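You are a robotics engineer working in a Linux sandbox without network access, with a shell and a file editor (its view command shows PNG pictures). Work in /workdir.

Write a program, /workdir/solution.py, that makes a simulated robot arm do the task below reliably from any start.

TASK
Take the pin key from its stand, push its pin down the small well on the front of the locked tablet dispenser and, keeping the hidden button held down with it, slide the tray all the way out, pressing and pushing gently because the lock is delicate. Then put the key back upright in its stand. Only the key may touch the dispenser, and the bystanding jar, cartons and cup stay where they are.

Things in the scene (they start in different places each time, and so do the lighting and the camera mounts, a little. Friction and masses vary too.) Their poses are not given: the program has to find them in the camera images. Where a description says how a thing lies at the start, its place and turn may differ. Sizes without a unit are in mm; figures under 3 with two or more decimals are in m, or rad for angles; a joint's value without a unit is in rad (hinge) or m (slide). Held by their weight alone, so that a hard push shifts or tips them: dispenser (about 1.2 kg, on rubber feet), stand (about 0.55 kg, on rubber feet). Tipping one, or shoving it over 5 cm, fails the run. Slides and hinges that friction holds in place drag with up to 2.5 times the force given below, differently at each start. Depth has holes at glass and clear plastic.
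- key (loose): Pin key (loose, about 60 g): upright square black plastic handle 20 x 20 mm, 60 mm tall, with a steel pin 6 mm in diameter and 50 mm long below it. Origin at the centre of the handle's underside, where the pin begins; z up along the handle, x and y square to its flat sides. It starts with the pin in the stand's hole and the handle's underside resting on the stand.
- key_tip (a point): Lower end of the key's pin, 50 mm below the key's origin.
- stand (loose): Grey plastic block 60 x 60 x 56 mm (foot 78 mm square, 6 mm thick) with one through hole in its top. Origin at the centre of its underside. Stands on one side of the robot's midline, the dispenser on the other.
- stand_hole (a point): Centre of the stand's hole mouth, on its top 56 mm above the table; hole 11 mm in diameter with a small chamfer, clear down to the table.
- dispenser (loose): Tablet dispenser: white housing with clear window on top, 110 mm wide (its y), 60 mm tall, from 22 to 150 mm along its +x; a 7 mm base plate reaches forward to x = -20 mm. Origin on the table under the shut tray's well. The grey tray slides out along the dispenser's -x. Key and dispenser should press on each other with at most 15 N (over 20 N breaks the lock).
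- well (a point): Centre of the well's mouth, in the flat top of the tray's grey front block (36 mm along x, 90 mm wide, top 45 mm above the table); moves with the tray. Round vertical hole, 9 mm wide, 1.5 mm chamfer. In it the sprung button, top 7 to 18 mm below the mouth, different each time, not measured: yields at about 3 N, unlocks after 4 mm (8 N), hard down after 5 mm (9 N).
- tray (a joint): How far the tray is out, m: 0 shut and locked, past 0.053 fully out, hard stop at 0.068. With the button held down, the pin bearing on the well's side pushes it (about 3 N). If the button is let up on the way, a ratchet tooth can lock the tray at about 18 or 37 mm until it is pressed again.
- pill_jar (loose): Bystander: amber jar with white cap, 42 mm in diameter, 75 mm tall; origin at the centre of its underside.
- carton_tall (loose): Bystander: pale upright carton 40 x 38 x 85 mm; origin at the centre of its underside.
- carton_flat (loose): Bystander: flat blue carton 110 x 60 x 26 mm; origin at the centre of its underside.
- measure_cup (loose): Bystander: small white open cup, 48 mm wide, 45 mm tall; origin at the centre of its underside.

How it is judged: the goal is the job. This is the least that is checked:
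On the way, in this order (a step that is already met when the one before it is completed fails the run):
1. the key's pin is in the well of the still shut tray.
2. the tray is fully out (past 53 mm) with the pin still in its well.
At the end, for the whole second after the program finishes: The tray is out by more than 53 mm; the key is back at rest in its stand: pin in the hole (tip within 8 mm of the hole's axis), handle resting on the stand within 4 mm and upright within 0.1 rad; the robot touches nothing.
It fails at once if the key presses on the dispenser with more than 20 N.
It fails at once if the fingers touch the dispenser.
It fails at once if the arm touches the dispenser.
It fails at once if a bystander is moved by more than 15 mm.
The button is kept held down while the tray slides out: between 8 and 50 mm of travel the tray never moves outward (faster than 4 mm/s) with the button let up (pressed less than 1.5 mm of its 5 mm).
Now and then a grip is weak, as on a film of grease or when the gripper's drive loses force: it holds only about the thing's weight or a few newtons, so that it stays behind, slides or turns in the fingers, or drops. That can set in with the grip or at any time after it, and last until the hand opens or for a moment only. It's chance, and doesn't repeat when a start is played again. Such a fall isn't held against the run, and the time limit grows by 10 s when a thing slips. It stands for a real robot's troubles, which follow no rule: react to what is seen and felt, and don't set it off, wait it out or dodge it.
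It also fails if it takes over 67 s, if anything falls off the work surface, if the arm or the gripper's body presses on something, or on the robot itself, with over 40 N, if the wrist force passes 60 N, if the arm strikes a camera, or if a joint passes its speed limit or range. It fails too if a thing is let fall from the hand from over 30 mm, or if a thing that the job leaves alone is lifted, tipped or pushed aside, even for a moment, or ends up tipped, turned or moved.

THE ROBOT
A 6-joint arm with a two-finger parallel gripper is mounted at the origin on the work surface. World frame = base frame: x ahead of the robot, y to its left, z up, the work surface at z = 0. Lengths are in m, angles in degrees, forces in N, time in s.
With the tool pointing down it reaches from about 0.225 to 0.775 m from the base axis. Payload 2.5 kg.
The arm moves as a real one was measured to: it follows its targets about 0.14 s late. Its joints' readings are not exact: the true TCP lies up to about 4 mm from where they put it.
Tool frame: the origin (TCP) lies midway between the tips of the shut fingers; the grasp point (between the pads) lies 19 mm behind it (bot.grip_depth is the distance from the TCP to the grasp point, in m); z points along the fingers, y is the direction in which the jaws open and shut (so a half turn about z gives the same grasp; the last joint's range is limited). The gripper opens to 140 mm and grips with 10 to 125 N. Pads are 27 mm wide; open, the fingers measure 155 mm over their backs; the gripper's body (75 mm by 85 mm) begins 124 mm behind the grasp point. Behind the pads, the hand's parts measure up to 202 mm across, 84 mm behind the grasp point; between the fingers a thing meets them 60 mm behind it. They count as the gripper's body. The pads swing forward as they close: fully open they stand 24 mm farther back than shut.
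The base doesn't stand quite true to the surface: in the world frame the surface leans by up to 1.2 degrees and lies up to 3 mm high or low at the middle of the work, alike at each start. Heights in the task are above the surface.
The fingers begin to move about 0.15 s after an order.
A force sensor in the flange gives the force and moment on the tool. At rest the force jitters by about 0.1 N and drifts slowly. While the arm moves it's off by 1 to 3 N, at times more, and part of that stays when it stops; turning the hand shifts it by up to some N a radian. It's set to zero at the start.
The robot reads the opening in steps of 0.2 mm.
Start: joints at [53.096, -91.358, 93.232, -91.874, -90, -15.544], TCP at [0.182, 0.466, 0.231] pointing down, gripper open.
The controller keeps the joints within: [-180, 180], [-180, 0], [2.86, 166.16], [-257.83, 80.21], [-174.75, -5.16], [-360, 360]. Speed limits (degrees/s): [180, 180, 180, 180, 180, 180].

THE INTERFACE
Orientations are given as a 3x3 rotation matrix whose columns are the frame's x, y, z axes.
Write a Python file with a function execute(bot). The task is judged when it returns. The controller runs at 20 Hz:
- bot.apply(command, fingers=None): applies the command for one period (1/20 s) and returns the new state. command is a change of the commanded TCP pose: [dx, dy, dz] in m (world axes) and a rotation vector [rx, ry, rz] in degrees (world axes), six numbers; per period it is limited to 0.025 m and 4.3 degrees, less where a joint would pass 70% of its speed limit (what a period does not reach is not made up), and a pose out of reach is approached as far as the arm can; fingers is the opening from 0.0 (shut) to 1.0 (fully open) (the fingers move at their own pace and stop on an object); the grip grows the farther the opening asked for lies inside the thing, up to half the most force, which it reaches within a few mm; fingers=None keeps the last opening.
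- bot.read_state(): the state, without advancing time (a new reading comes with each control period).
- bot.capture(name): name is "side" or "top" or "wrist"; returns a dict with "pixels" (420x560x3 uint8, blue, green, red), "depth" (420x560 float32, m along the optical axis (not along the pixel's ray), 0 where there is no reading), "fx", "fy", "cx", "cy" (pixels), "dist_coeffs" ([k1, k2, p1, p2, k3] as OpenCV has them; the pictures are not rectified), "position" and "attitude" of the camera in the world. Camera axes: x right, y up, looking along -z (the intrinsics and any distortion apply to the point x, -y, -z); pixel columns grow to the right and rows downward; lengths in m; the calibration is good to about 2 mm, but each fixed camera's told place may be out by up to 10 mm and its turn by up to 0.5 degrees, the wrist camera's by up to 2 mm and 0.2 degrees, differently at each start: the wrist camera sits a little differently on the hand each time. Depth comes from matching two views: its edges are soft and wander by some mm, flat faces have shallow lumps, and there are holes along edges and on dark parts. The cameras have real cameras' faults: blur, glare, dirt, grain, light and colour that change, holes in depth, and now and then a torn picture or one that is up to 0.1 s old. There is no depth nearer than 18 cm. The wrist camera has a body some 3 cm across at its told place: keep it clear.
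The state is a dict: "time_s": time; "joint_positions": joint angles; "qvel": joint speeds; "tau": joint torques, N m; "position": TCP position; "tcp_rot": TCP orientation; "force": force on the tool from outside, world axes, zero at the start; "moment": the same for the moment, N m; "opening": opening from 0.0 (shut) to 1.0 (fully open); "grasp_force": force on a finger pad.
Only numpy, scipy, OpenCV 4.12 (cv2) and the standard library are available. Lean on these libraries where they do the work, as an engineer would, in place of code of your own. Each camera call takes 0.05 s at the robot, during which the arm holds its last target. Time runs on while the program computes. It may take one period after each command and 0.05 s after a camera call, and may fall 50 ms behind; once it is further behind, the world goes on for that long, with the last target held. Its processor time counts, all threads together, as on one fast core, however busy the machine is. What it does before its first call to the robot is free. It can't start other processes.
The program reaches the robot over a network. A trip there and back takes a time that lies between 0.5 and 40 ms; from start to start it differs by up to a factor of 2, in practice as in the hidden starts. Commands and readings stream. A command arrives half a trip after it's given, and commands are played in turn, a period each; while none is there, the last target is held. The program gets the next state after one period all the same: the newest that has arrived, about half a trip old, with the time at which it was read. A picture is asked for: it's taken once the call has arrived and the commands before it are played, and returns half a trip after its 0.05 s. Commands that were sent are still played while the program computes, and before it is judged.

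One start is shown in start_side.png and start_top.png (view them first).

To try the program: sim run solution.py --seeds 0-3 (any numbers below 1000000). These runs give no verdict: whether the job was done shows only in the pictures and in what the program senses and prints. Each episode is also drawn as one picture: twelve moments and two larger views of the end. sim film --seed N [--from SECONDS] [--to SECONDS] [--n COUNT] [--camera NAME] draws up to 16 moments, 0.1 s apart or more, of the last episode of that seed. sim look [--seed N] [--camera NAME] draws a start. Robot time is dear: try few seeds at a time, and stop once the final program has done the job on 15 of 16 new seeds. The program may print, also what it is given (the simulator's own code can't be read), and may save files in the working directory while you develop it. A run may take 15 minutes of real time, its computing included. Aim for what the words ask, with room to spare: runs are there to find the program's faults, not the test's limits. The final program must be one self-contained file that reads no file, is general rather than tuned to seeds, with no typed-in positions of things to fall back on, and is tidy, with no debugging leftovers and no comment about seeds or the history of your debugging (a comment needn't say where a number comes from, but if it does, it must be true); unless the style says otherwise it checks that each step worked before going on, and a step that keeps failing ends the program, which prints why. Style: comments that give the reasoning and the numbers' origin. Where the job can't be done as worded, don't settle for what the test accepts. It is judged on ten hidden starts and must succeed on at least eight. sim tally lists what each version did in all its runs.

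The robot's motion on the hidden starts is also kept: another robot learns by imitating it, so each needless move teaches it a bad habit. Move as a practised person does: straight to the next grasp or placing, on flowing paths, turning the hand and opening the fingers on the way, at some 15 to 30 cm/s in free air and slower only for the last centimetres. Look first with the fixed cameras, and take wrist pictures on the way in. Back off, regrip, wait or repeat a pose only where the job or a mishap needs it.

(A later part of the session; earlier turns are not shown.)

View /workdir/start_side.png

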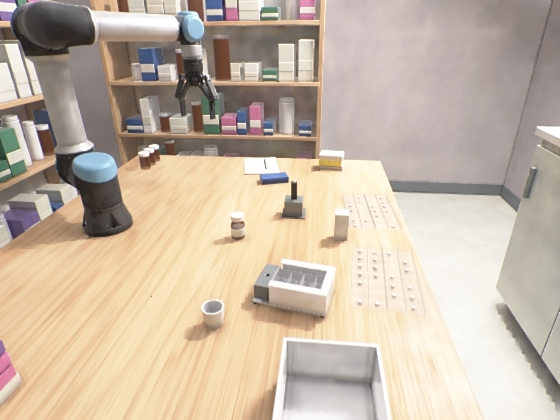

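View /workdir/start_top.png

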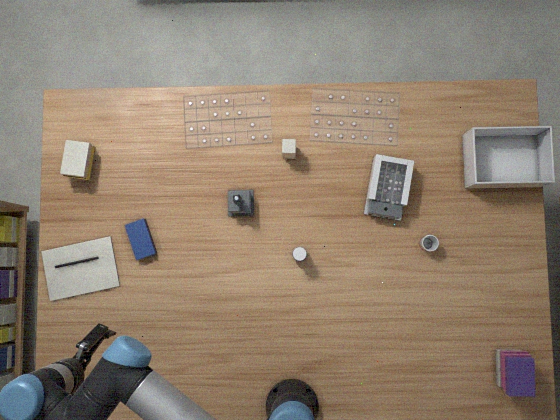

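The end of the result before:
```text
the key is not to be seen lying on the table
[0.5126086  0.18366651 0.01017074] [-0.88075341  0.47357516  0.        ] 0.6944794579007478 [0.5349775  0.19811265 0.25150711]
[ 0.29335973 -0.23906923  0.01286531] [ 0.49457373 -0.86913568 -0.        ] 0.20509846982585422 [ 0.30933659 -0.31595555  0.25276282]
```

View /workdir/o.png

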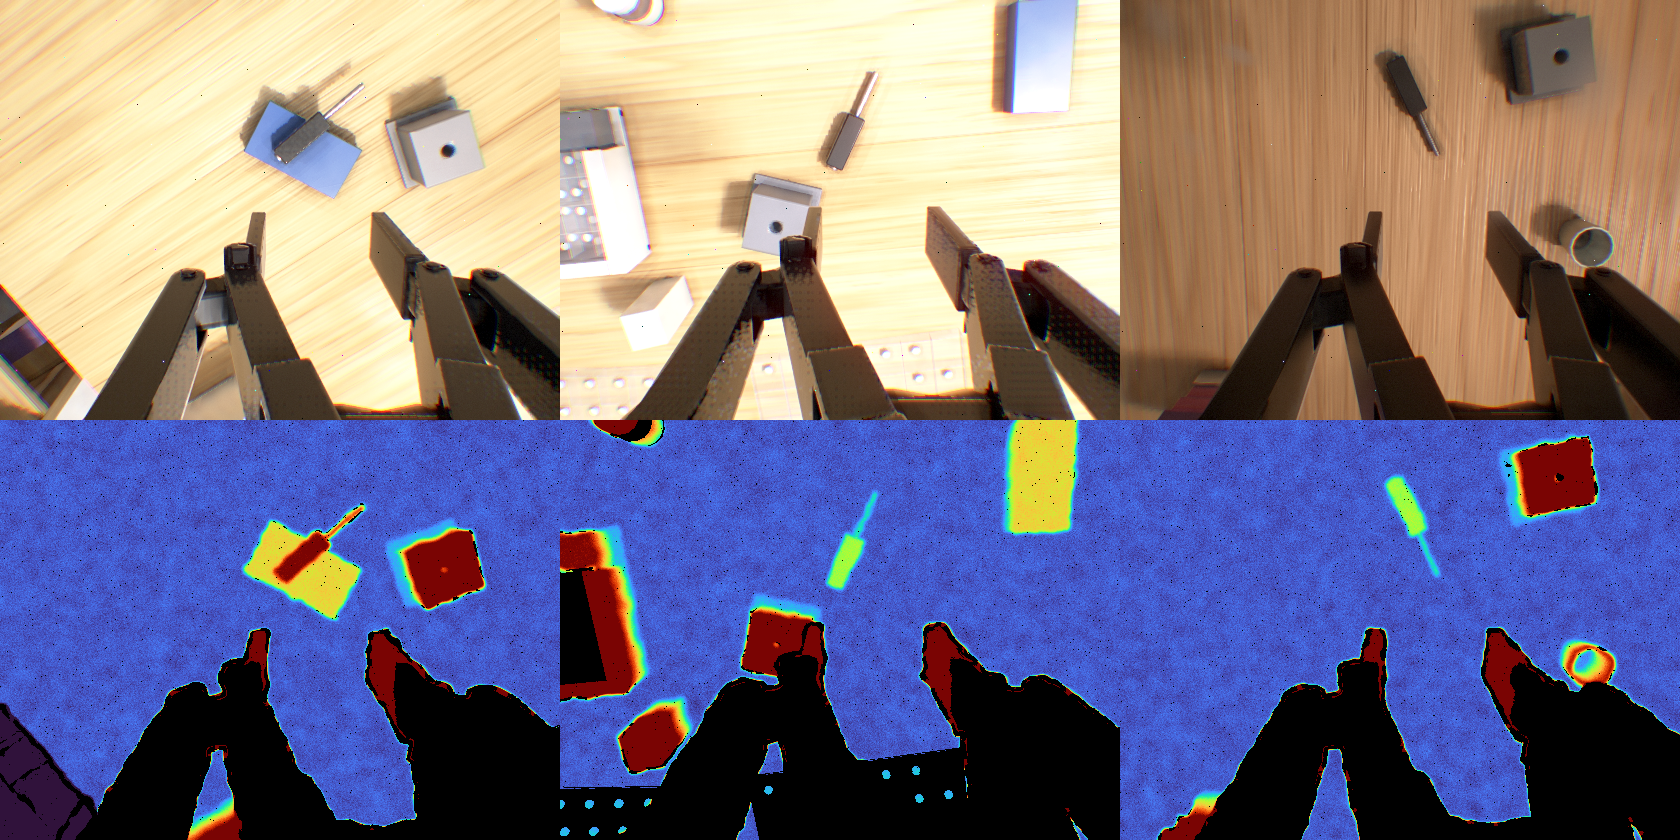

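```bash
cd /workdir; python3 - <<'E'
s=open('solution.py').read()
def rep(a,b):
    global s
    assert s.count(a)==1,a
    s=s.replace(a,b)
def between(a,b,new):
    global s
    i=s.index(a);j=s.index(b,i);s=s[:i]+new+s[j:]
between("    def take_lying_key","        # The camera sees the table",'''    def take_lying_key(self):
        """Grip a fallen key with the hand leant over its cap; leaning the other way by the rest
        of a right angle will then stand it upright, with the hand still well above the table."""
        arm = self.arm
        arm.fingers = OPEN
''')
between("        def plan(view, near, search):","        self.needs_regrip = True\n        arm.close()",'''        def plan(centre, pin, lean):
            yaw = arm.goal[3] + wrap(np.arctan2(-pin[0], pin[1]) - arm.goal[3], 2 * np.pi)
            axes = attitude(yaw, lean)
            # The lower corners of the 27 mm pads stay 5 mm above the table.
            rise = 0.005 + 0.0135 * np.sin(lean) - HANDLE_HALF
            return centre + 0.006 * pin + rise * UP - CAP_IN_HAND[0] * axes[:, 0], yaw, axes

        view, centre, pin = sight(arm, lambda view: (view, *find_lying_key(view, spot, 0.22)))
        for lean in np.radians([35, 20]):
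            grasp, yaw, axes = plan(centre, pin, lean)
            if hand_fits(view, grasp, axes):
                break
        else:
            raise Failure("the fallen key lies where the hand cannot get at it")
        arm.follow(arm.head_for(grasp + 0.14 * axes[:, 2], yaw, lean), overlap=0.2)
        arm.follow(arm.head_for(grasp + 0.06 * axes[:, 2]))
        arm.dwell(0.15)
        centre, pin = sight(arm, lambda view: find_lying_key(view, grasp, 0.07))
        grasp, yaw, axes = plan(centre, pin, lean)
        arm.follow(arm.head_for(grasp, yaw, speed=0.08))
        cap = centre - (HANDLE_LENGTH / 2 + CAP_RISE) * pin
        self.grip = Grip((cap - grasp) @ axes, np.pi / 2 - lean)
''')
between("        # The jaws go in line","        # Aim 8 mm",'''        # The jaws go in line with the tray, which they then push squarely. A slanted hand instead
        # trails 110 degrees off the line from the base, away from the middle of the table: that
        # keeps its wrist within reach and its camera clear of the other things.
        yaw = self.yaw
        if self.grip.slanted:
            trail = np.arctan2(hole[1], hole[0]) + np.sign(hole[1]) * np.radians(110)
            yaw = wrap(trail - np.pi / 2, 2 * np.pi)
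''')
open('solution.py','w').write(s)
E
cat solution.py hook.py f2.py > dev2.py; sim run dev2.py --seeds 24-26 > log2; python3 sm.py log2 v; tail -4 log2
```

```text
seed 24: ran (11.7 s, 0.17 s of it while the program computed)
  peaks : {'wrist_N': 4.66, 'joint_speed': 0.42}
    grip 4.675 [-3.4064  0.1724 41.4128] -0.30000000000004157
    injected 8.5333 0.6729715966812364 0.4363323129985824
    8.5 s: INJECTED
    Stopped: the fallen key lies where the hand cannot get at it
    d/r74224.pkl 
seed 25: ran (52.07 s, 0.17 s of it while the program computed)
  peaks : {'wrist_N': 12.39, 'joint_speed': 0.69}
    grip 5.65 [-2.9327  0.0556 41.84  ] -0.20000000000004192
    injected 9.175 0.14748913477160386 -0.4363323129985824
    9.2 s: INJECTED
    31.1 s: the fingers have lost their force
    grip 31.2583 [-3.0698  0.1321 33.9034] -4.263256414560602e-14
    grip 31.2583 [-3.0818  0.1614 33.6484] -4.263256414560602e-14
    grip 33.6417 [-2.9763  0.4249 41.7388] -4.263256414560602e-14
    grip 35.6 [-2.9526  0.4798 41.8576] -0.20000000000004192
    grip 36.0667 [-2.9436  0.4782 41.7814] -0.20000000000004192
    grip 40.925 [-3.0056  0.4744 41.8857] 3.0999999999999464
    grip 44.8917 [-2.9307  0.4037 41.742 ] -0.10000000000004228
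    tray out by 61 mm
    grip 46.4 [-3.0284  0.3816 41.7794] -0.10000000000004228
    grip 46.8667 [-3.0275  0.4807 41.9206] -0.10000000000004228
    grip 48.725 [-3.0269  0.3705 41.7446] 1.8999999999999506
    Done: the tray is out and the key is back in its stand.
    d/r45632.pkl enter 2.5s max|F| 1.2 | press 2.1s max|F| 9.7 | slide 3.6s max|F| 12.1 minFz 6.6 Fx 7.1 Fy 2.1 | ease_ 0.1s max|F| 11.7 | put_b 3.4s max|F| 13.7
seed 26: ran (56.62 s, 0.19 s of it while the program computed)
  peaks : {'wrist_N': 11.06, 'joint_speed': 0.54}
    grip 5.625 [-2.3525  0.0028 41.5016] 0.0
    injected 9.1917 -0.3583564778782602 -0.4363323129985824
    9.2 s: INJECTED
    16.5 s: the key left the fingers
    grip 37.7083 [-2.3707  0.2982 41.5757] 0.0
    grip 39.775 [-2.3293  0.2977 41.7215] 0.09999999999995701
    grip 40.2333 [-2.3146  0.2585 41.4603] 0.09999999999995701
    grip 49.0917 [-2.3643  0.2613 41.705 ] -4.263256414560602e-14
    tray out by 63 mm
    grip 50.85 [-2.3636  0.3683 41.6985] -4.263256414560602e-14
    grip 51.3167 [-2.4299  0.3216 41.5153] -4.263256414560602e-14
    grip 53.1833 [-2.4334  0.3524 41.4444] -4.263256414560602e-14
    Done: the tray is out and the key is back in its stand.
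    d/r25018.pkl enter 2.5s max|F| 1.5 | press 2.1s max|F| 9.7 | slide 3.8s max|F| 12.0 minFz 7.0 Fx 6.8 Fy 2.1 | ease_ 0.1s max|F| 11.4 | put_b 2.7s max|F| 9.3
3 run
seed 24 drawn, picture: /workdir/pics/film_35_24.png
seed 25 drawn, picture: /workdir/pics/film_35_25.png
seed 26 drawn, picture: /workdir/pics/film_35_26.png
3 run
```

```bash
cd /workdir; python3 sq.py d/r25018.pkl; python3 t7.py 74224; python3 - <<'E'
import pickle,numpy as np
for f in('45632','25018'):
    g=pickle.load(open(f'd/r{f}.pkl','rb'));q=np.array([l[3]['joint_positions'] for l in g['log']]);print(q.min(0).round(),q.max(0).round())
    v=np.array([l[3]['qvel'] for l in g['log']]);i=np.unravel_index(abs(v).argmax(),v.shape);print(i,g['log'][i[0]][0],g['log'][i[0]][3]['time_s'],q[i[0]].round())
E
sim film --seed 26 --from 10 --to 38 --n 16 --camera side;python3 tr.py d/r45632.pkl 24.5 28 3
```

View /workdir/o.png

```text
5.28 close 0.0 60.9 18.1 [  0.2  -0.1 -49.5]
8.84 open 0.39999999999999997 0.0 26.0 [-143.7  -66.   -52.9]
16.02 close 0.0 62.5 16.1 [-120.   -87.2  -47.5]
16.27 carry_to 0.0 20.5 18.9 [-120.2  -87.   -46.8]
16.32 carry_to 0.0 4.1 19.8 [-120.3  -87.   -44.8]
16.48 carry_to 0.0 0.0 15.7 [-120.2  -87.   -30.1]
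21.55 close 0.0 62.6 16.1 [-120.6  -86.6  -47.5]
31.43 open 0.39999999999999997 0.0 24.1 [  0.   -0.  -48.2]
37.36 close 0.0 60.9 18.1 [  0.2  -0.1 -49.5]
54.40 open 0.39999999999999997 0.0 26.0 [  0.    0.  -50.2]
[0.48133593 0.14766527 0.01043499] [-0.18020612  0.98362887  0.        ] 0.519698041358819 [0.50766175 0.1404081  0.25165116]
[ -90. -138.   93. -154. -112. -338.] [ 53. -71. 153. -63. -33. -15.]
(np.int64(400), np.int64(5)) carry_to 20.7 [ -84. -137.  151. -126.  -42. -243.]
[ -52. -106.   67. -154. -124. -303.] [ 53. -61. 123. -88. -38.  77.]
(np.int64(542), np.int64(3)) carry_to 27.95 [ -47.  -75.   99. -109.  -39. -277.]
picture: /workdir/pics/part_0_26.png
24.53 put_back     v [  -0.3    0.0   -9.2] tip [  -0.5    0.2  -45.7] F [  -1.9    0.5    1.0] 16.3 62.0
24.68 put_back     v [   0.0   -0.0   -6.0] tip [  -0.5    0.2  -47.6] F [  -3.1    0.2    6.8] 16.3 62.2
24.83 open         v [   0.0    0.0    0.0] tip [  -0.4    0.2  -47.6] F [  -3.8    0.9    8.6] 16.3 62.3
24.98 open         v [   0.0    0.0    0.0] tip [  -0.3    0.0  -47.7] F [  -0.6    0.2    0.6] 49.0 0.0
25.13 withdraw     v [ -49.7  -48.7   25.4] tip [  -0.6   -0.2  -47.5] F [  -0.0    0.8    0.3] 55.9 0.0
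25.28 withdraw     v [-131.9 -129.2   67.5] tip [  -5.9   -6.4  -44.5] F [   1.3    1.6    0.9] 55.9 0.0
25.43 withdraw     v [-100.6  -98.6   51.5] tip [ -20.0  -24.0  -36.4] F [   0.3    0.8    0.4] 55.9 0.0
25.58 withdraw     v [  -9.0   -8.8    4.6] tip [ -33.5  -40.9  -28.6] F [  -0.6   -0.1    0.9] 55.9 0.0
25.73 take_key     v [   6.3    5.9   12.2] tip [ -38.3  -46.6  -25.8] F [   0.0   -0.3   -0.4] 55.9 0.0
25.88 take_key     v [  16.7   15.6   32.3] tip [ -39.4  -47.8  -24.1] F [  -0.2   -0.6   -0.5] 55.9 0.0
26.03 take_key     v [  17.0   15.9   32.9] tip [ -41.3  -48.5  -19.8] F [   0.4   -0.9   -0.0] 55.9 0.0
26.18 take_key     v [  17.0   15.9   32.9] tip [ -44.1  -48.1  -14.3] F [  -1.1   -0.6    0.5] 55.9 0.0
26.33 take_key     v [  17.0   15.9   32.9] tip [ -47.4  -46.3   -8.6] F [  -0.5    0.5    1.3] 55.9 0.0
26.48 take_key     v [  17.0   15.9   32.9] tip [ -51.1  -43.1   -2.7] F [  -0.9    0.8   -0.6] 55.9 0.0
26.63 take_key     v [  17.0   15.9   32.9] tip [ -54.8  -38.1    3.3] F [  -0.4    0.1   -0.5] 55.9 0.0
26.78 take_key     v [  17.0   15.9   32.9] tip [ -58.2  -31.7    9.6] F [  -0.4   -0.6    0.2] 55.9 0.0
26.93 take_key     v [  17.0   15.9   32.9] tip [ -60.9  -24.0   16.7] F [   0.4   -1.1   -0.1] 55.9 0.0
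27.08 take_key     v [  17.0   15.9   32.9] tip [ -62.2  -15.4   24.7] F [  -0.5   -1.1    0.2] 55.9 0.0
27.23 take_key     v [  17.0   15.9   32.9] tip [ -61.9   -6.0   33.1] F [  -0.6   -0.1    0.3] 55.9 0.0
27.38 take_key     v [  17.0   15.9   32.9] tip [ -60.1    4.2   41.7] F [  -0.5   -0.5    0.3] 55.9 0.0
27.53 take_key     v [  17.0   15.9   32.9] tip [ -56.8   14.8   50.4] F [  -1.4   -0.8   -0.6] 55.9 0.0
27.68 take_key     v [  17.0   15.9   32.9] tip [ -51.9   25.4   59.3] F [  -1.0    0.1   -0.3] 55.9 0.0
27.83 take_key     v [  17.0   15.9   32.9] tip [ -45.5   35.7   68.3] F [  -1.2   -0.4    0.5] 55.9 0.0
27.98 take_key     v [  17.0   15.9   32.9] tip [ -37.6   45.5   77.5] F [  -0.1   -0.7    1.1] 55.9 0.0
```

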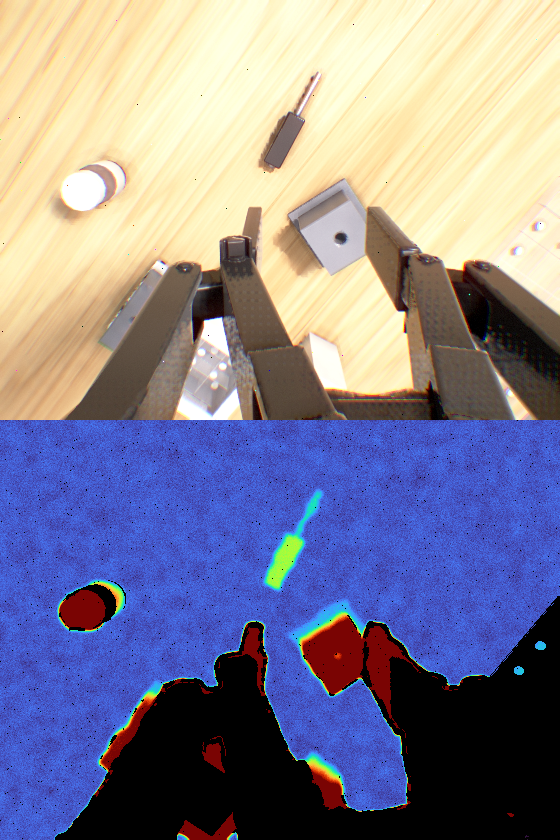

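View /workdir/pics/part_0_26.png

```bash
cd /workdir; python3 - <<'E'
s=open('solution.py').read()
def rep(a,b):
    global s
    assert s.count(a)==1,a
    s=s.replace(a,b)
rep("    cloud = view.cloud(2)[view.depth[::2, ::2] > 0]\n","""    # Soft depth edges, the fingers' own among them, leave points in mid-air.
    solid = cv2.morphologyEx(view.depth, cv2.MORPH_GRADIENT, np.ones((3, 3))) < 0.01
    cloud = view.cloud(2)[(solid & (view.depth > 0))[::2, ::2]]
""")
rep("yaw = arm.goal[3] + wrap(np.arctan2(-pin[0], pin[1]) - arm.goal[3], 2 * np.pi)","yaw = yaw_facing(np.arctan2(pin[1], pin[0]))")
rep("""            trail = np.arctan2(hole[1], hole[0]) + np.sign(hole[1]) * np.radians(110)
            yaw = wrap(trail - np.pi / 2, 2 * np.pi)
""","""            yaw = yaw_facing(np.arctan2(hole[1], hole[0]) + np.sign(hole[1]) * np.radians(110))
""")
rep("""    return (angle + period / 2) % period - period / 2
""",'''    return (angle + period / 2) % period - period / 2


def yaw_facing(bearing):
    """The yaw that puts the wrist camera on this side, within half a turn of -90 degrees: that
    is about the middle of the last joint's range."""
    return wrap(bearing, 2 * np.pi) - np.pi / 2
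''')
rep("np.linalg.norm(delta[:3]), np.linalg.norm(delta[3:])","np.linalg.norm(delta[:3]), abs(delta[3:]).sum()")
rep("0.015 < self.gap","0.014 < self.gap")
open('solution.py','w').write(s)
E
python3 - <<'E'
import pickle
from solution import *
g=pickle.load(open('d/r74224.pkl','rb'));n,c,s=g['pics'][-1];v=View(c,np.eye(3));ce,p=find_lying_key(v,s['position'],.25)
for l in(35,20):print(hand_fits(v,ce+.006*p,attitude(yaw_facing(np.arctan2(p[1],p[0])),np.radians(l))))
E
cat solution.py hook.py f2.py > dev2.py; sim run dev2.py --seeds 24,27 > log2; python3 sm.py log2; cat solution.py hook.py > dev.py; sim run dev.py --seeds 21,30-38 > log; python3 sm.py log
```

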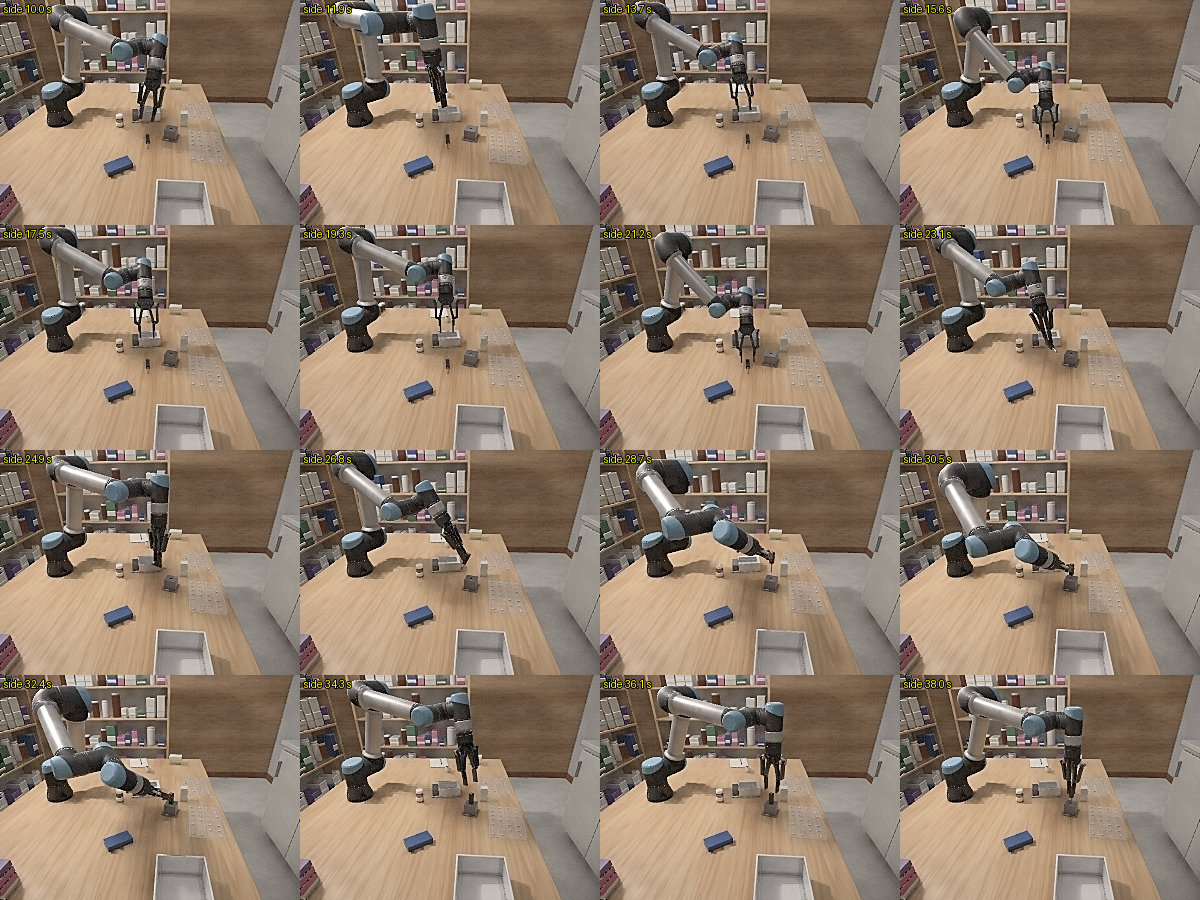

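```text
False
False
seed 24: ran (44.02 s, 0.17 s of it while the program computed)
  peaks : {'wrist_N': 11.81, 'joint_speed': 0.33}
    injected 8.3417 0.1163244369563472 0.4363323129985824
    8.3 s: INJECTED
    tray out by 61 mm
    Done: the tray is out and the key is back in its stand.
    d/r74224.pkl enter 2.5s max|F| 1.3 | press 2.6s max|F| 9.5 | slide 3.8s max|F| 13.3 minFz 7.0 Fx 8.4 Fy 2.1 | ease_ 0.1s max|F| 13.1 | put_b 2.6s max|F| 9.3
seed 27: ran (12.03 s, 0.16 s of it while the program computed)
  peaks : {'wrist_N': 4.31, 'joint_speed': 0.33}
    injected 8.8167 0.624311365720132 0.4363323129985824
    8.8 s: INJECTED
    Stopped: the fallen key lies where the hand cannot get at it
    d/r74031.pkl 
2 run
seed 21: ran (26.39 s, 0.11 s of it while the program computed)
  peaks : {'wrist_N': 10.46, 'joint_speed': 0.31}
    tray out by 61 mm
    Done: the tray is out and the key is back in its stand.
    d/r01630.pkl enter 1.8s max|F| 1.4 | press 2.3s max|F| 10.0 | slide 3.7s max|F| 11.6 minFz 7.5 Fx 5.7 Fy 1.9 | ease_ 0.1s max|F| 11.5 | put_b 1.4s max|F| 7.3
seed 30: ran (24.76 s, 0.12 s of it while the program computed)
  peaks : {'wrist_N': 10.5, 'joint_speed': 0.3}
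    tray out by 63 mm
    Done: the tray is out and the key is back in its stand.
    d/r34549.pkl enter 1.8s max|F| 1.3 | press 2.1s max|F| 9.7 | slide 3.7s max|F| 11.3 minFz 7.6 Fx 5.3 Fy 2.5 | ease_ 0.1s max|F| 11.2 | put_b 1.4s max|F| 8.0
seed 31: ran (24.91 s, 0.12 s of it while the program computed)
  peaks : {'wrist_N': 10.63, 'joint_speed': 0.22}
    tray out by 63 mm
    Done: the tray is out and the key is back in its stand.
    d/r43487.pkl enter 1.8s max|F| 1.5 | press 2.6s max|F| 9.6 | slide 3.6s max|F| 11.9 minFz 8.0 Fx 4.8 Fy 2.0 | ease_ 0.1s max|F| 11.3 | put_b 1.4s max|F| 6.5
seed 32: ran (23.99 s, 0.17 s of it while the program computed)
  peaks : {'wrist_N': 10.56, 'joint_speed': 0.3}
    tray out by 62 mm
    Done: the tray is out and the key is back in its stand.
    d/r11084.pkl enter 1.8s max|F| 1.0 | press 2.2s max|F| 9.6 | slide 3.8s max|F| 11.3 minFz 7.2 Fx 6.5 Fy 1.6 | ease_ 0.1s max|F| 11.4 | put_b 1.6s max|F| 7.9
seed 33: ran (24.59 s, 0.11 s of it while the program computed)
  peaks : {'wrist_N': 11.01, 'joint_speed': 0.2}
    tray out by 63 mm
    Done: the tray is out and the key is back in its stand.
    d/r53482.pkl enter 1.8s max|F| 1.4 | press 2.7s max|F| 10.4 | slide 3.7s max|F| 11.6 minFz 7.0 Fx 6.2 Fy 2.0 | ease_ 0.1s max|F| 11.2 | put_b 1.6s max|F| 7.9
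seed 34: ran (25.03 s, 0.19 s of it while the program computed)
  peaks : {'wrist_N': 12.49, 'joint_speed': 0.31}
    tray out by 61 mm
    Done: the tray is out and the key is back in its stand.
    d/r42609.pkl enter 1.8s max|F| 1.3 | press 1.9s max|F| 9.9 | slide 3.6s max|F| 12.9 minFz 6.8 Fx 7.8 Fy 2.2 | ease_ 0.1s max|F| 12.6 | put_b 1.4s max|F| 8.5
seed 35: ran (25.83 s, 0.2 s of it while the program computed)
  peaks : {'wrist_N': 11.03, 'joint_speed': 0.3}
    tray out by 64 mm
    Done: the tray is out and the key is back in its stand.
    d/r10741.pkl enter 1.8s max|F| 1.3 | press 2.2s max|F| 9.9 | slide 3.6s max|F| 11.8 minFz 8.9 Fx 5.3 Fy 2.5 | ease_ 0.1s max|F| 10.8 | put_b 1.5s max|F| 7.6
seed 36: ran (26.7 s, 0.12 s of it while the program computed)
  peaks : {'wrist_N': 10.71, 'joint_speed': 0.32}
    5.8 s: the fingers have lost their force
    tray out by 62 mm
    Done: the tray is out and the key is back in its stand.
    d/r34228.pkl enter 1.8s max|F| 1.4 | press 1.9s max|F| 9.5 | slide 3.7s max|F| 11.5 minFz 7.1 Fx 5.8 Fy 2.1 | ease_ 0.1s max|F| 11.5 | put_b 2.3s max|F| 7.5
seed 37: ran (24.84 s, 0.11 s of it while the program computed)
  peaks : {'wrist_N': 11.28, 'joint_speed': 0.33}
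    tray out by 62 mm
    Done: the tray is out and the key is back in its stand.
    d/r14137.pkl enter 1.8s max|F| 1.8 | press 1.9s max|F| 10.1 | slide 3.6s max|F| 12.2 minFz 7.8 Fx 5.8 Fy 2.1 | ease_ 0.1s max|F| 11.4 | put_b 1.3s max|F| 8.2
seed 38: ran (25.35 s, 0.11 s of it while the program computed)
  peaks : {'wrist_N': 9.92, 'joint_speed': 0.26}
    tray out by 63 mm
    Done: the tray is out and the key is back in its stand.
    d/r81702.pkl enter 1.8s max|F| 1.3 | press 2.5s max|F| 9.7 | slide 3.7s max|F| 11.2 minFz 8.2 Fx 4.2 Fy 1.4 | ease_ 0.1s max|F| 11.4 | put_b 1.5s max|F| 8.9
10 run
```

```bash
cd /workdir; cat > t8.py <<'E'
import pickle
from solution import *
np.set_printoptions(precision=3,suppress=True)
g=pickle.load(open('d/r74031.pkl','rb'));n,c,s=g['pics'][-1];v=View(c,np.eye(3));ce,p=find_lying_key(v,s['position'],.25);im=c['pixels'].copy()
for l in(35,20):
    ax=attitude(yaw_facing(np.arctan2(p[1],p[0])),np.radians(l));pos=ce+.006*p
    solid = cv2.morphologyEx(v.depth, cv2.MORPH_GRADIENT, np.ones((3, 3))) < 0.01
    C=v.cloud(2)[(solid&(v.depth>0))[::2,::2]];h=v.heights(C);C=C[(h>.024)&(h<.1)];q=(C-pos)@ax;x,y,z=q.T
    hit = np.where(z < 0.06, (abs(x) < 0.045) & (abs(y) < 0.02), (abs(x) < 0.08) & (abs(y) < 0.04));print(l,hit.sum(),q[hit][::8],np.hypot(*(pos+.35*ax[:,2])[:2]))
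    for u in v.project(C[hit]):im[int(u[1]),int(u[0])]=(0,0,255) if l==35 else (0,255,0)
cv2.imwrite('o.png',cv2.resize(im,None,fx=2,fy=2))
E
python3 t8.py
```

View /workdir/o.png

```text
35 240 [[ 0.068 -0.003  0.06 ]
 [ 0.067 -0.008  0.062]
 [ 0.061 -0.016  0.061]
 [ 0.079 -0.006  0.061]
 [ 0.07  -0.01   0.065]
 [ 0.06  -0.018  0.066]
 [ 0.079 -0.009  0.064]
 [ 0.066 -0.015  0.068]
 [ 0.055 -0.027  0.067]
 [ 0.069 -0.016  0.069]
 [ 0.06  -0.02   0.073]
 [ 0.079 -0.015  0.067]
 [ 0.063 -0.022  0.073]
 [ 0.078 -0.016  0.07 ]
 [ 0.06  -0.025  0.075]
 [ 0.075 -0.019  0.072]
 [ 0.059 -0.027  0.077]
 [ 0.074 -0.021  0.074]
 [ 0.055 -0.028  0.08 ]
 [ 0.071 -0.024  0.076]
 [ 0.061 -0.03   0.079]
 [ 0.054 -0.035  0.081]
 [ 0.073 -0.027  0.078]
 [ 0.064 -0.032  0.082]
 [ 0.06  -0.037  0.083]
 [ 0.075 -0.031  0.08 ]
 [ 0.071 -0.032  0.083]
 [ 0.069 -0.036  0.085]
 [ 0.07  -0.038  0.086]
 [ 0.074 -0.038  0.086]] 0.4615338925523635
20 62 [[ 0.063 -0.03   0.06 ]
 [ 0.071 -0.028  0.061]
 [ 0.066 -0.032  0.062]
 [ 0.059 -0.037  0.063]
 [ 0.078 -0.029  0.062]
 [ 0.076 -0.033  0.062]
 [ 0.074 -0.035  0.064]
 [ 0.077 -0.037  0.064]] 0.43597605457924443
```

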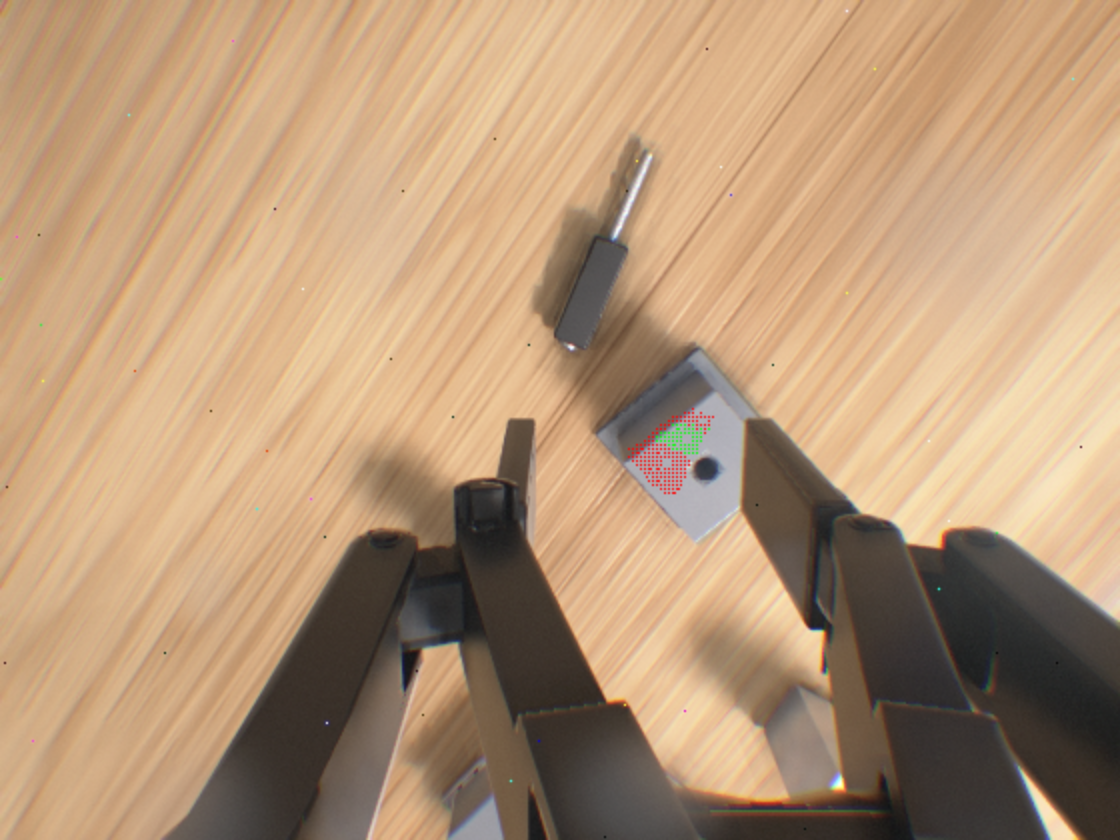

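```bash
cd /workdir; python3 - <<'E'
s=open('solution.py').read()
def rep(a,b):
    global s
    assert s.count(a)==1,a
    s=s.replace(a,b)
def between(a,b,new):
    global s
    i=s.index(a);j=s.index(b,i);s=s[:i]+new+s[j:]
between("    # The fingers take up","    wrist_reach","""    # The hand widens behind the 6 cm fingers, and thickens where its body begins, at 14 cm.
    hit = (abs(x) < np.where(z < 0.06, 0.045, 0.08)) & (abs(y) < np.where(z < 0.135, 0.022, 0.042))
""")
rep("""        if self.shut_well is None:
            self.shut_well = self.well
""","")
rep("""        self.enter(self.well, 0.006)
""","""        self.enter(self.well, 0.006)
        if self.shut_well is None:
            self.shut_well = self.well
""")
rep("""        touched = None
        for _ in range(160):
            push, depth = self.push(), self.well[2] - self.tip()[2]
            if push[2] > 2.0 and touched is None:
                touched = depth
""","""        touched = None      # the depth at which the button began to yield
        for tick in range(160):
            push, depth = self.push(), self.well[2] - self.tip()[2]
            if push[2] > 2.0 and touched is None:
                # After a new grip in the well the button may be partly down from the outset.
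                touched = depth - (max(push[2] - 3.0, 0) / BUTTON_RATE if tick == 0 else 0)
""")
between("    def advance(self):","def execute",'''    def advance(self):
        """Take the job as far as it goes with one grip; True once it is done."""
        arm = self.arm
        if self.key_is_lying:
            self.take_lying_key()
        elif not (arm.holding or self.tray_out):
            self.take_key()
        if not (self.tray_out or self.needs_regrip):
            self.open_tray()
        if arm.holding:
            self.put_back()
            if self.tray_out or self.grip.slanted:
                self.withdraw()
        if self.tray_out:
            arm.dwell(0.1)
            self.see_key(0.012)
        return self.tray_out

    def run(self):
        mishaps = []
        while True:
            try:
                if mishaps:
                    self.recover(mishaps[-1])
                while not self.advance():
                    pass
                return
            except Retry as mishap:
                print(f"{self.arm.time:.1f} s: {mishap}")
                mishaps.append(mishap)
                # Weak grips come by chance, so they earn more tries than other troubles.
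                tries = 7 if isinstance(mishap, (Slipped, Dropped)) else 3
                if sum(type(other) is type(mishap) for other in mishaps) >= tries:
                    raise Failure(f"it keeps going wrong: {mishap}") from None


''')
rep("    centre, _, yaw = best(yaw + np.radians([-8, -4, 0, 4, 8, 172, 176, 180, 184, 188]))\n","    centre, _, yaw = best(yaw + np.radians([-8, -4, 0, 4, 8, 172, 176, 180, 184, 188]))\n    CAP.append((match(yaw)[1], match(yaw+np.pi)[1], score.max()))  # DBG\n")
rep("see_hole(hole, 0.02)","see_hole(hole, 0.024)")
open('solution.py','w').write(s)
E
cat > t9.py <<'E'
import pickle,glob
from solution import *
np.set_printoptions(precision=2,suppress=True,linewidth=250)
for f in sorted(glob.glob('d/r*.pkl')):
    g=pickle.load(open(f,'rb'));T=[c for n,c,s in g['pics'] if n=='top']
    c=dict(T[0],depth=np.where(T[0]['depth']>0,T[0]['depth'],T[min(1,len(T)-1)]['depth']))
    st,w,a=survey(View(c,np.eye(3)));sc,P,_,_=DBG[-1];o=[]
    for n,c,s in g['pics']:
        if n=='wrist' and s['opening']<.16 and s['position'][2]>.15 and np.linalg.norm(s['position'][:2]-w[:2])<.03:
            v=View(c,np.eye(3));h=find_hole(v,w,.045,.005,.024);o.append((HOLE[-1],np.linalg.norm(h[:2]-w[:2])*1e3,np.degrees(dispenser_yaw(v,h,a)-a)))
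    print(f,np.array(CAP[-1]),np.array([sc.max(),sc[np.linalg.norm(P-st,axis=2)>.05].max()]),np.array(o[:2]).ravel())
E
python3 t9.py; cat solution.py | sed -n '/^class Job/,$p'
```

```text
d/r01630.pkl [0.92 0.83 0.51] [0.86 0.21] [ 0.83 13.3   2.4   0.81 13.16  2.1 ]
d/r10741.pkl [0.95 0.83 0.53] [0.86 0.2 ] [0.77 5.06 0.9  0.77 4.31 1.2 ]
d/r11084.pkl [0.94 0.84 0.47] [0.71 0.2 ] [ 0.89 16.88 -0.6   0.93 17.18 -0.3 ]
d/r14137.pkl [0.93 0.84 0.52] [0.86 0.22] [ 0.92  3.79 -1.2   0.89  3.79 -1.2 ]
d/r21041.pkl [0.92 0.84 0.52] [0.88 0.2 ] [ 0.87 14.42  1.8   0.92 14.02  1.8 ]
d/r25018.pkl [0.96 0.84 0.46] [0.78 0.18] [ 0.86 12.78 -0.6   0.95 13.03 -0.6 ]
d/r34228.pkl [0.95 0.86 0.48] [0.84 0.17] [0.82 7.77 3.   0.81 7.77 2.7 ]
d/r34549.pkl [0.94 0.83 0.47] [0.84 0.22] [ 0.94 11.09 -1.5   0.95 10.93 -1.5 ]
d/r37218.pkl [0.84 0.76 0.47] [0.84 0.18] [0.9  3.44 0.9  0.86 3.12 0.6 ]
d/r39644.pkl [0.89 0.78 0.46] [0.9  0.27] [0.95 7.77 1.2  0.88 7.77 0.9 ]
d/r42609.pkl [0.94 0.84 0.55] [0.8  0.25] [0.76 8.1  0.9  0.84 8.1  0.9 ]
d/r43442.pkl [0.95 0.85 0.49] [0.9  0.24] []
d/r43487.pkl [0.93 0.82 0.58] [0.85 0.24] [ 0.95  9.88  1.8   0.96 10.22  1.8 ]
d/r43904.pkl [0.93 0.82 0.5 ] [0.57 0.22] [ 0.96 10.03  1.8   0.94 10.01  1.8 ]
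d/r45632.pkl [0.94 0.82 0.51] [0.72 0.19] [ 0.96 10.87  1.5   0.97 11.31  1.5 ]
d/r50616.pkl [0.93 0.83 0.46] [0.87 0.21] [0.96 6.41 0.3  0.97 6.41 0.6 ]
d/r50862.pkl [0.93 0.83 0.5 ] [0.88 0.18] [ 0.69 13.67  1.2   0.72 14.05  0.9 ]
d/r53482.pkl [0.85 0.78 0.51] [0.9 0.2] [0.81 2.88 0.9  0.86 2.88 0.9 ]
d/r60135.pkl [0.95 0.85 0.48] [0.77 0.27] [0.97 9.54 0.6  0.96 9.88 0.9 ]
d/r62102.pkl [0.8  0.73 0.51] [0.89 0.22] [ 0.84 18.65  1.5   0.85 18.88  1.5 ]
d/r62602.pkl [0.87 0.77 0.48] [0.87 0.22] [ 0.84 11.32  1.2   0.8  11.21  0.9 ]
d/r72271.pkl [0.95 0.82 0.53] [0.8  0.28] [ 0.93 15.86  0.9   0.89 16.09  1.2 ]
d/r74031.pkl [0.93 0.82 0.51] [0.78 0.21] []
d/r74224.pkl [0.93 0.81 0.49] [0.73 0.17] [ 0.86 19.53  3.    0.92 19.86  3.  ]
d/r81702.pkl [0.94 0.83 0.49] [0.85 0.23] [ 0.94 12.03  0.3   0.94 11.82  0.3 ]
d/r83044.pkl [0.92 0.82 0.52] [0.61 0.23] [ 0.9  14.01 -0.3   0.93 14.42  0.  ]
d/r89861.pkl [0.91 0.8  0.52] [0.8  0.23] [0.97 3.3  2.4  0.96 3.42 2.1 ]
d/r95986.pkl [0.95 0.85 0.51] [0.87 0.24] [ 0.7   8.25 -0.3   0.7   8.74 -0.3 ]
class Job:
    def __init__(self, bot):
        self.arm = Arm(bot)
        stand, well, self.yaw = sight(self.arm, survey, "top")
        # The top camera's heights may be 10 mm out; the table itself is within 3 mm of zero.
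        self.stand, self.well = np.r_[stand[:2], STAND_TOP], np.r_[well[:2], WELL_TOP]
        self.shut_well = None
        self.tray_out = False
        self.grip = None
        self.needs_regrip = False
        self.key_is_lying = False
        self.bias = np.zeros(3)

    # ---- The held key ----

    def tip(self):
        return self.arm.position + self.arm.axes @ self.grip.tip

    def push(self):
        return self.arm.force - self.bias

    def aim_tip(self, point, yaw=None, speed=FAST):
        """Head for the pose in which the key hangs upright with its tip at a point."""
        yaw = self.arm.goal[3] if yaw is None else yaw
        lean = -self.grip.lean
        return self.arm.head_for(point - attitude(yaw, lean) @ self.grip.tip, yaw, lean, speed)

    def lift(self):
        return self.arm.head_to_height(CARRY_HEIGHT - (self.arm.axes @ self.grip.tip)[2], 0.15)

    def measure_grip(self, view, with_lean=True):
        """Update the grip from a picture; returns how far the key has slid since the last one."""
        if self.grip.slanted:
            return 0.0      # the cap then faces away from the camera
        grip = find_grip(self.arm.in_hand(view), self.grip)
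        if grip is None:
            raise Retry("the key is not to be seen in the hand")
        slide = abs(grip.cap[2] - self.grip.cap[2])
        self.grip = grip if with_lean else Grip(grip.cap, self.grip.lean)
        print("grip", self.arm.time, grip.cap * 1e3, np.degrees(grip.lean))  # DBG
        return slide

    def check_slide(self):
        return sight(self.arm, lambda view: self.measure_grip(view, with_lean=False))

    def see_key(self, search):
        """Cap and yaw of the key standing in its stand."""
        def measure(view):
            height = STAND_TOP + HANDLE_LENGTH + CAP_RISE
            cap = find_cap(view, view.above_table(self.stand, height), search)
            # The task allows the handle 4 mm above the stand.
            if cap is None or abs(view.heights(cap) - height) > 0.004:
                raise Missing("the key is not standing in its stand")
            self.stand = view.above_table(cap, STAND_TOP)
            return cap, key_yaw(view, cap)
        return sight(self.arm, measure)

    def take_key(self):
        arm = self.arm
        arm.fingers = OPEN

        def aim(cap, yaw, clearance=0.0, speed=FAST):
            yaw = arm.goal[3] + wrap(yaw - arm.goal[3], np.pi / 2)
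            grasp = cap - attitude(yaw, 0) @ CAP_IN_HAND
            return arm.head_for(grasp + clearance * UP, yaw, 0, speed)

        # Two pictures on the way down: the first gives the turn, the second the last millimetre.
        lowest = -np.inf
        if np.linalg.norm(arm.pose[:2] - self.stand[:2]) > 0.01 or abs(arm.pose[4]) > 0.2:
            arm.follow(arm.head_for(np.r_[self.stand[:2], 0.19], self.yaw, 0), overlap=0.3)
            arm.head_to_height(0.135, speed=0.065)
            arm.dwell(0.35)
            cap, yaw = self.see_key(0.028)
            lowest = cap[2]
            arm.follow(aim(cap, yaw, clearance=0.054))
            aim(cap, yaw, speed=0.09)
        arm.dwell(0.1)
        cap, yaw = self.see_key(0.012)
        # On the way down a late picture shows things too low, so the higher reading is kept.
        aim(np.r_[cap[:2], max(cap[2], lowest)], yaw)
        arm.finish()
        self.grip, self.needs_regrip = Grip(CAP_IN_HAND), False
        arm.close()
        # Check the grip while the pin is still in the stand, where a slip does no harm. The hole's
        # shadow hides the handle's edge here, so the lean is left for later.
        self.lift()
        for tick in range(12):
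            if arm.squeeze < FIRM_SQUEEZE:
                raise Slipped("the fingers have lost their force")
            if tick == 6 and self.check_slide() > 0.004:
                raise Slipped("the key stays behind in the stand")
            arm.tick()

    def carry_to(self, hole, height, radius, refine_yaw=False):
        """Bring the tip to 3 mm above a hole; returns the hole's measured centre."""
        arm = self.arm

        def see_hole(near, search):
            def measure(view):
                self.measure_grip(view)
                return view, find_hole(view, near, height, radius, search)
            return sight(arm, measure)

        # Sideways travel blends in once the tip is above the stand and the housing.
        self.lift()
        while self.tip()[2] < HOUSING_TOP + 0.01:
            arm.tick()
        # The jaws go in line with the tray, which they then push squarely. A slanted hand instead
        # trails 110 degrees off the line from the base, away from the middle of the table: that
        # keeps its wrist within reach and its camera clear of the other things.
        yaw = self.yaw
        if self.grip.slanted:
            yaw = yaw_facing(np.arctan2(hole[1], hole[0]) + np.sign(hole[1]) * np.radians(110))
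        # Aim 8 mm to the side away from the camera, so that the key does not hide the hole.
        hover = np.r_[hole[:2], CARRY_HEIGHT] - 0.008 * heading(yaw + np.pi / 2)
        arm.follow(self.aim_tip(hover, yaw), overlap=0.25)
        self.aim_tip(np.r_[hover[:2], hole[2] + 0.036], speed=0.04)
        arm.dwell(0.3)
        view, hole = see_hole(hole, 0.024)
        if refine_yaw:
            self.yaw = yaw = dispenser_yaw(view, hole, yaw)
        arm.follow(self.aim_tip(hole + 0.036 * UP, yaw))
        self.aim_tip(hole + 0.008 * UP, speed=0.06)
        arm.dwell(0.1)
        _, closer = see_hole(hole, 0.008)
        hole = np.r_[closer[:2], max(closer[2], hole[2])]      # as in take_key
        self.aim_tip(hole + 0.003 * UP)
        arm.finish()
        return hole

    def enter(self, hole, speed):
        """Feel the tip 3 mm into a hole, giving way to its chamfer."""
        arm = self.arm
        # The sensor's offset changes with every fast move, so it is taken just before contact.
        free = []
        while self.tip()[2] > hole[2] + 0.0015 or len(free) < 3:
            arm.tick(-speed * PERIOD * UP)
            free.append(arm.force)
        self.bias = np.median(free[-5:], axis=0)
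        for _ in range(50):
            if self.tip()[2] < hole[2] - 0.003:
                return
            push = self.push()
            sink = speed * np.clip((3.0 - push[2]) / 2.0, -1, 1)
            arm.tick(give_way(push, 1.0) - sink * PERIOD * UP)
        raise Retry("the pin does not go into the hole")

    # ---- The dispenser ----

    def press_button(self):
        arm = self.arm
        touched = None      # the depth at which the button began to yield
        for tick in range(160):
            push, depth = self.push(), self.well[2] - self.tip()[2]
            if push[2] > 2.0 and touched is None:
                # After a new grip in the well the button may be partly down from the outset.
                touched = depth - (max(push[2] - 3.0, 0) / BUTTON_RATE if tick == 0 else 0)
            elif push[2] < 1.0:
                touched = None      # it was only the pin brushing the well's side
            stroke = 0.0 if touched is None else depth - touched
            # The sensor may be 1 N out, so the stroke must agree that the button is down.
            if push[2] > HOLD_FORCE - 0.3 and stroke > 0.0045:
                return
            if push[2] > HOLD_FORCE + 2.0:
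                raise Retry("the pin jams before the button is down")
            # A slip shows as travel without force: 3 N short of the spring's, or no button at all.
            if touched is None:
                slipping = depth > DEEPEST_BUTTON + 0.003
            else:
                slipping = push[2] < BUTTON_RATE * stroke or arm.squeeze < FIRM_SQUEEZE
            if slipping:
                raise Slipped("the grip is too weak to press the button")
            if arm.position[2] < self.well[2] - WELL_TOP + HOUSING_TOP + 0.008:
                raise Slipped("the key has slid so far that the fingers near the housing")
            # Run down the soft spring to 8.3 N, allowing for travel that is ordered but not yet
            # made. Then creep: on the hard stop the force rises by 13 N per mm.
            pending = arm.position[2] - arm.pose[2]
            sink = np.clip(((8.3 - push[2]) / BUTTON_RATE - pending) / 0.2, 0.0013, 0.011)
            arm.tick(give_way(push, 2.0) - sink * PERIOD * UP)
        raise Retry("the button does not go down")

    def slide_tray(self):
        arm = self.arm
        out, across = -heading(self.yaw), heading(self.yaw + np.pi / 2)
        speed, drag, looked = 0.0, -self.push() @ out, 0.0
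        for _ in range(240):
            push = self.push()
            # The arm trails its target by some 0.15 s, so it will run on by that much.
            left = PULL - (self.tip() - self.shut_well) @ out - 0.15 * speed
            if left < 0.0003:
                return
            # Friction on the well's side can hide 3 N of the button's 9; less than that is a slip.
            let_up = push[2] < 4.8 or arm.squeeze < FIRM_SQUEEZE
            # In between, only the camera can tell friction from a short slip.
            if not let_up and push[2] < 7.0 and arm.time > looked + 0.6:
                let_up, looked = self.check_slide() > 0.0012, arm.time
            if let_up or np.linalg.norm(push) > 14.8:
                arm.tick(((arm.position - arm.pose[:3]) @ out - 0.001) * out)
                raise Slipped("the key let the button up") if let_up else Retry("the tray sticks")
            # Creep until the tray has moved by more than the pin's play: the lock is then free.
            top = 0.006 if (self.tip() - self.well) @ out < 0.0035 else 0.025
            speed = min(speed + 0.003, top, np.sqrt(0.08 * left))
            # Hold the press within a band, a little lower on a stiff tray so that press and drag
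            # together stay under 15 N. The drag also bends the arm upward, taking about 0.3 N of
            # press per newton, which 0.025 mm per newton puts back.
            hold = HOLD_FORCE - 0.15 * max(drag - 5.0, 0)
            excess = push[2] - np.clip(push[2], hold - 0.3, hold + 0.7)
            rise = 0.0003 * excess * PERIOD - 0.000025 * (-push @ out - drag)
            drag = -push @ out
            arm.tick(speed * PERIOD * out + rise * UP + give_way((push @ across) * across, 1.0))
        raise Retry("the tray does not get all the way out")

    def ease_off(self, rise):
        """Let the pin's sideways load go while rising: on its own that would add to the press."""
        self.arm.dwell(0.1)
        return self.arm.head_for(self.arm.position + rise * UP, speed=0.03)

    def regrip_in_well(self):
        """Renew the grip with the pin standing on the button, too briefly for the key to topple."""
        arm = self.arm
        arm.follow(self.ease_off(max(self.push()[2] - 3.0, 0.2) / BUTTON_RATE))
        arm.dwell(0.1)
        arm.fingers = 0.024 / FULL_OPENING
        arm.dwell(0.1)
        arm.close()
        # The tip has stayed in the well, so the cap's place tells how the key now leans.
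        tip = self.grip.tip
        self.check_slide()
        self.grip = Grip(self.grip.cap, np.arcsin((tip[1] - self.grip.cap[1]) / KEY_LENGTH))
        print("regrip lean", np.degrees(self.grip.lean))  # DBG
        if abs(self.grip.lean) > 0.08:
            raise Slipped("the key leans in the fingers")

    def open_tray(self):
        arm = self.arm
        self.well = self.carry_to(self.well, WELL_TOP, WELL_RADIUS, self.shut_well is None)
        if self.grip.cap[2] < 0.022:
            raise Slipped("too little of the handle is left in the fingers to push the tray")
        self.enter(self.well, 0.006)
        if self.shut_well is None:
            self.shut_well = self.well
        # One slip is mended on the spot. After a second the key goes back to its stand for that.
        for first_try in (True, False):
            try:
                self.press_button()
                self.slide_tray()
                break
            except Slipped as mishap:
                if not first_try:
                    raise
                print(f"{arm.time:.1f} s: {mishap}; gripping anew")
                self.regrip_in_well()
            finally:
                self.well = np.r_[self.tip()[:2], self.well[2]]
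        arm.follow(self.ease_off(0.006), overlap=0.2)
        arm.follow(self.lift(), overlap=0.15)

        def see_tray(view):
            self.measure_grip(view)
            return find_hole(view, self.well, WELL_TOP, WELL_RADIUS, 0.008)

        self.well = sight(arm, see_tray)
        travel = (self.shut_well - self.well) @ heading(self.yaw)
        print(f"tray out by {travel * 1000:.0f} mm")
        if travel < TRAY_OUT + 0.003:
            raise Retry("the tray is not fully out")
        self.tray_out = True

    # ---- The stand ----

    def put_back(self):
        arm = self.arm
        offset = self.tip() - self.stand
        if np.hypot(*offset[:2]) > 0.007 or offset[2] > -0.005:
            self.stand = self.carry_to(self.stand, STAND_TOP, STAND_HOLE_RADIUS)
            self.enter(self.stand, 0.012)
        else:
            self.bias = arm.force
        checked, sink = False, 0.01
        for _ in range(80):
            push, left = self.push(), self.tip()[2] - (self.stand[2] - PIN_LENGTH)
            pending = arm.position[2] - arm.pose[2]
            if left < 0.025 and not checked:
                # Had the key slid down unseen, its handle would land early, at speed.
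                checked = True
                self.check_slide()
                continue
            # A key that slides in the fingers gets seated too, though it hardly pushes back.
            if left < -0.003 or left < 0.004 and push[2] > 2.5:
                arm.fingers = OPEN
                arm.tick(pending * UP)
                arm.open()
                return
            if push[2] > 8.0:
                arm.tick(pending * UP)
                break
            sink = np.clip((left - pending - 0.001) / 0.2, 0.006, min(sink + 0.015, 0.07))
            arm.tick(give_way(push, 2.0) - sink * PERIOD * UP)
        self.lift()
        arm.finish()
        raise Retry("the key does not go all the way into the stand")

    def withdraw(self):
        """Draw the open fingers back off the handle."""
        arm = self.arm
        arm.follow(arm.head_for(arm.pose[:3] + 0.065 * arm.axes[:, 2], speed=0.2))

    # ---- Mishaps ----

    def take_lying_key(self):
        """Grip a fallen key with the hand leant over its cap; leaning the other way by the rest
        of a right angle will then stand it upright, with the hand still well above the table."""
        arm = self.arm
        arm.fingers = OPEN
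        # The camera sees the table best some 5 cm to its own side of the fingers.
        spot = arm.position
        lookout = np.r_[spot[:2], 0.25] - 0.05 * heading(arm.pose[3] + np.pi / 2)
        if spot[2] < 0.14:
            arm.follow(arm.head_to_height(0.17), overlap=0.2)
        arm.follow(arm.head_for(lookout, lean=0))
        arm.dwell(0.2)

        def plan(centre, pin, lean):
            yaw = yaw_facing(np.arctan2(pin[1], pin[0]))
            axes = attitude(yaw, lean)
            # The lower corners of the 27 mm pads stay 5 mm above the table.
            rise = 0.005 + 0.0135 * np.sin(lean) - HANDLE_HALF
            return centre + 0.006 * pin + rise * UP - CAP_IN_HAND[0] * axes[:, 0], yaw, axes

        view, centre, pin = sight(arm, lambda view: (view, *find_lying_key(view, spot, 0.22)))
        for lean in np.radians([35, 20]):
            grasp, yaw, axes = plan(centre, pin, lean)
            if hand_fits(view, grasp, axes):
                break
        else:
            raise Failure("the fallen key lies where the hand cannot get at it")
        arm.follow(arm.head_for(grasp + 0.14 * axes[:, 2], yaw, lean), overlap=0.2)
        arm.follow(arm.head_for(grasp + 0.06 * axes[:, 2]))
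        arm.dwell(0.15)
        centre, pin = sight(arm, lambda view: find_lying_key(view, grasp, 0.07))
        grasp, yaw, axes = plan(centre, pin, lean)
        arm.follow(arm.head_for(grasp, yaw, speed=0.08))
        cap = centre - (HANDLE_LENGTH / 2 + CAP_RISE) * pin
        self.grip = Grip((cap - grasp) @ axes, np.pi / 2 - lean)
        self.needs_regrip = True
        arm.close()
        self.key_is_lying = False

    def recover(self, mishap):
        """Come to rest in a state from which the job can go on."""
        arm = self.arm
        arm.halt()
        if arm.holding:
            self.needs_regrip |= isinstance(mishap, Slipped)
            if np.linalg.norm(self.tip() - self.well) < 0.04:
                arm.follow(self.ease_off(0.006), overlap=0.2)
            else:
                arm.dwell(0.2)
                self.check_slide()
            return
        # Empty fingers over the stand have most likely left the key in it.
        over_stand = np.linalg.norm(arm.position[:2] - self.stand[:2]) < 0.02
        if self.key_is_lying and not isinstance(mishap, (Slipped, Dropped)):
            raise Failure("the key is lost")
        self.key_is_lying = isinstance(mishap, Missing) or not over_stand
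        arm.open()
        if isinstance(mishap, Dropped) and over_stand:
            arm.follow(arm.head_to_height(0.14))

    def advance(self):
        """Take the job as far as it goes with one grip; True once it is done."""
        arm = self.arm
        if self.key_is_lying:
            self.take_lying_key()
        elif not (arm.holding or self.tray_out):
            self.take_key()
        if not (self.tray_out or self.needs_regrip):
            self.open_tray()
        if arm.holding:
            self.put_back()
            if self.tray_out or self.grip.slanted:
                self.withdraw()
        if self.tray_out:
            arm.dwell(0.1)
            self.see_key(0.012)
        return self.tray_out

    def run(self):
        mishaps = []
        while True:
            try:
                if mishaps:
                    self.recover(mishaps[-1])
                while not self.advance():
                    pass
                return
            except Retry as mishap:
                print(f"{self.arm.time:.1f} s: {mishap}")
                mishaps.append(mishap)
                # Weak grips come by chance, so they earn more tries than other troubles.
                tries = 7 if isinstance(mishap, (Slipped, Dropped)) else 3
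                if sum(type(other) is type(mishap) for other in mishaps) >= tries:
                    raise Failure(f"it keeps going wrong: {mishap}") from None


def execute(bot):
    try:
        Job(bot).run()
        print("Done: the tray is out and the key is back in its stand.")
    except (Failure, Retry) as problem:
        print("Stopped:", problem)
```

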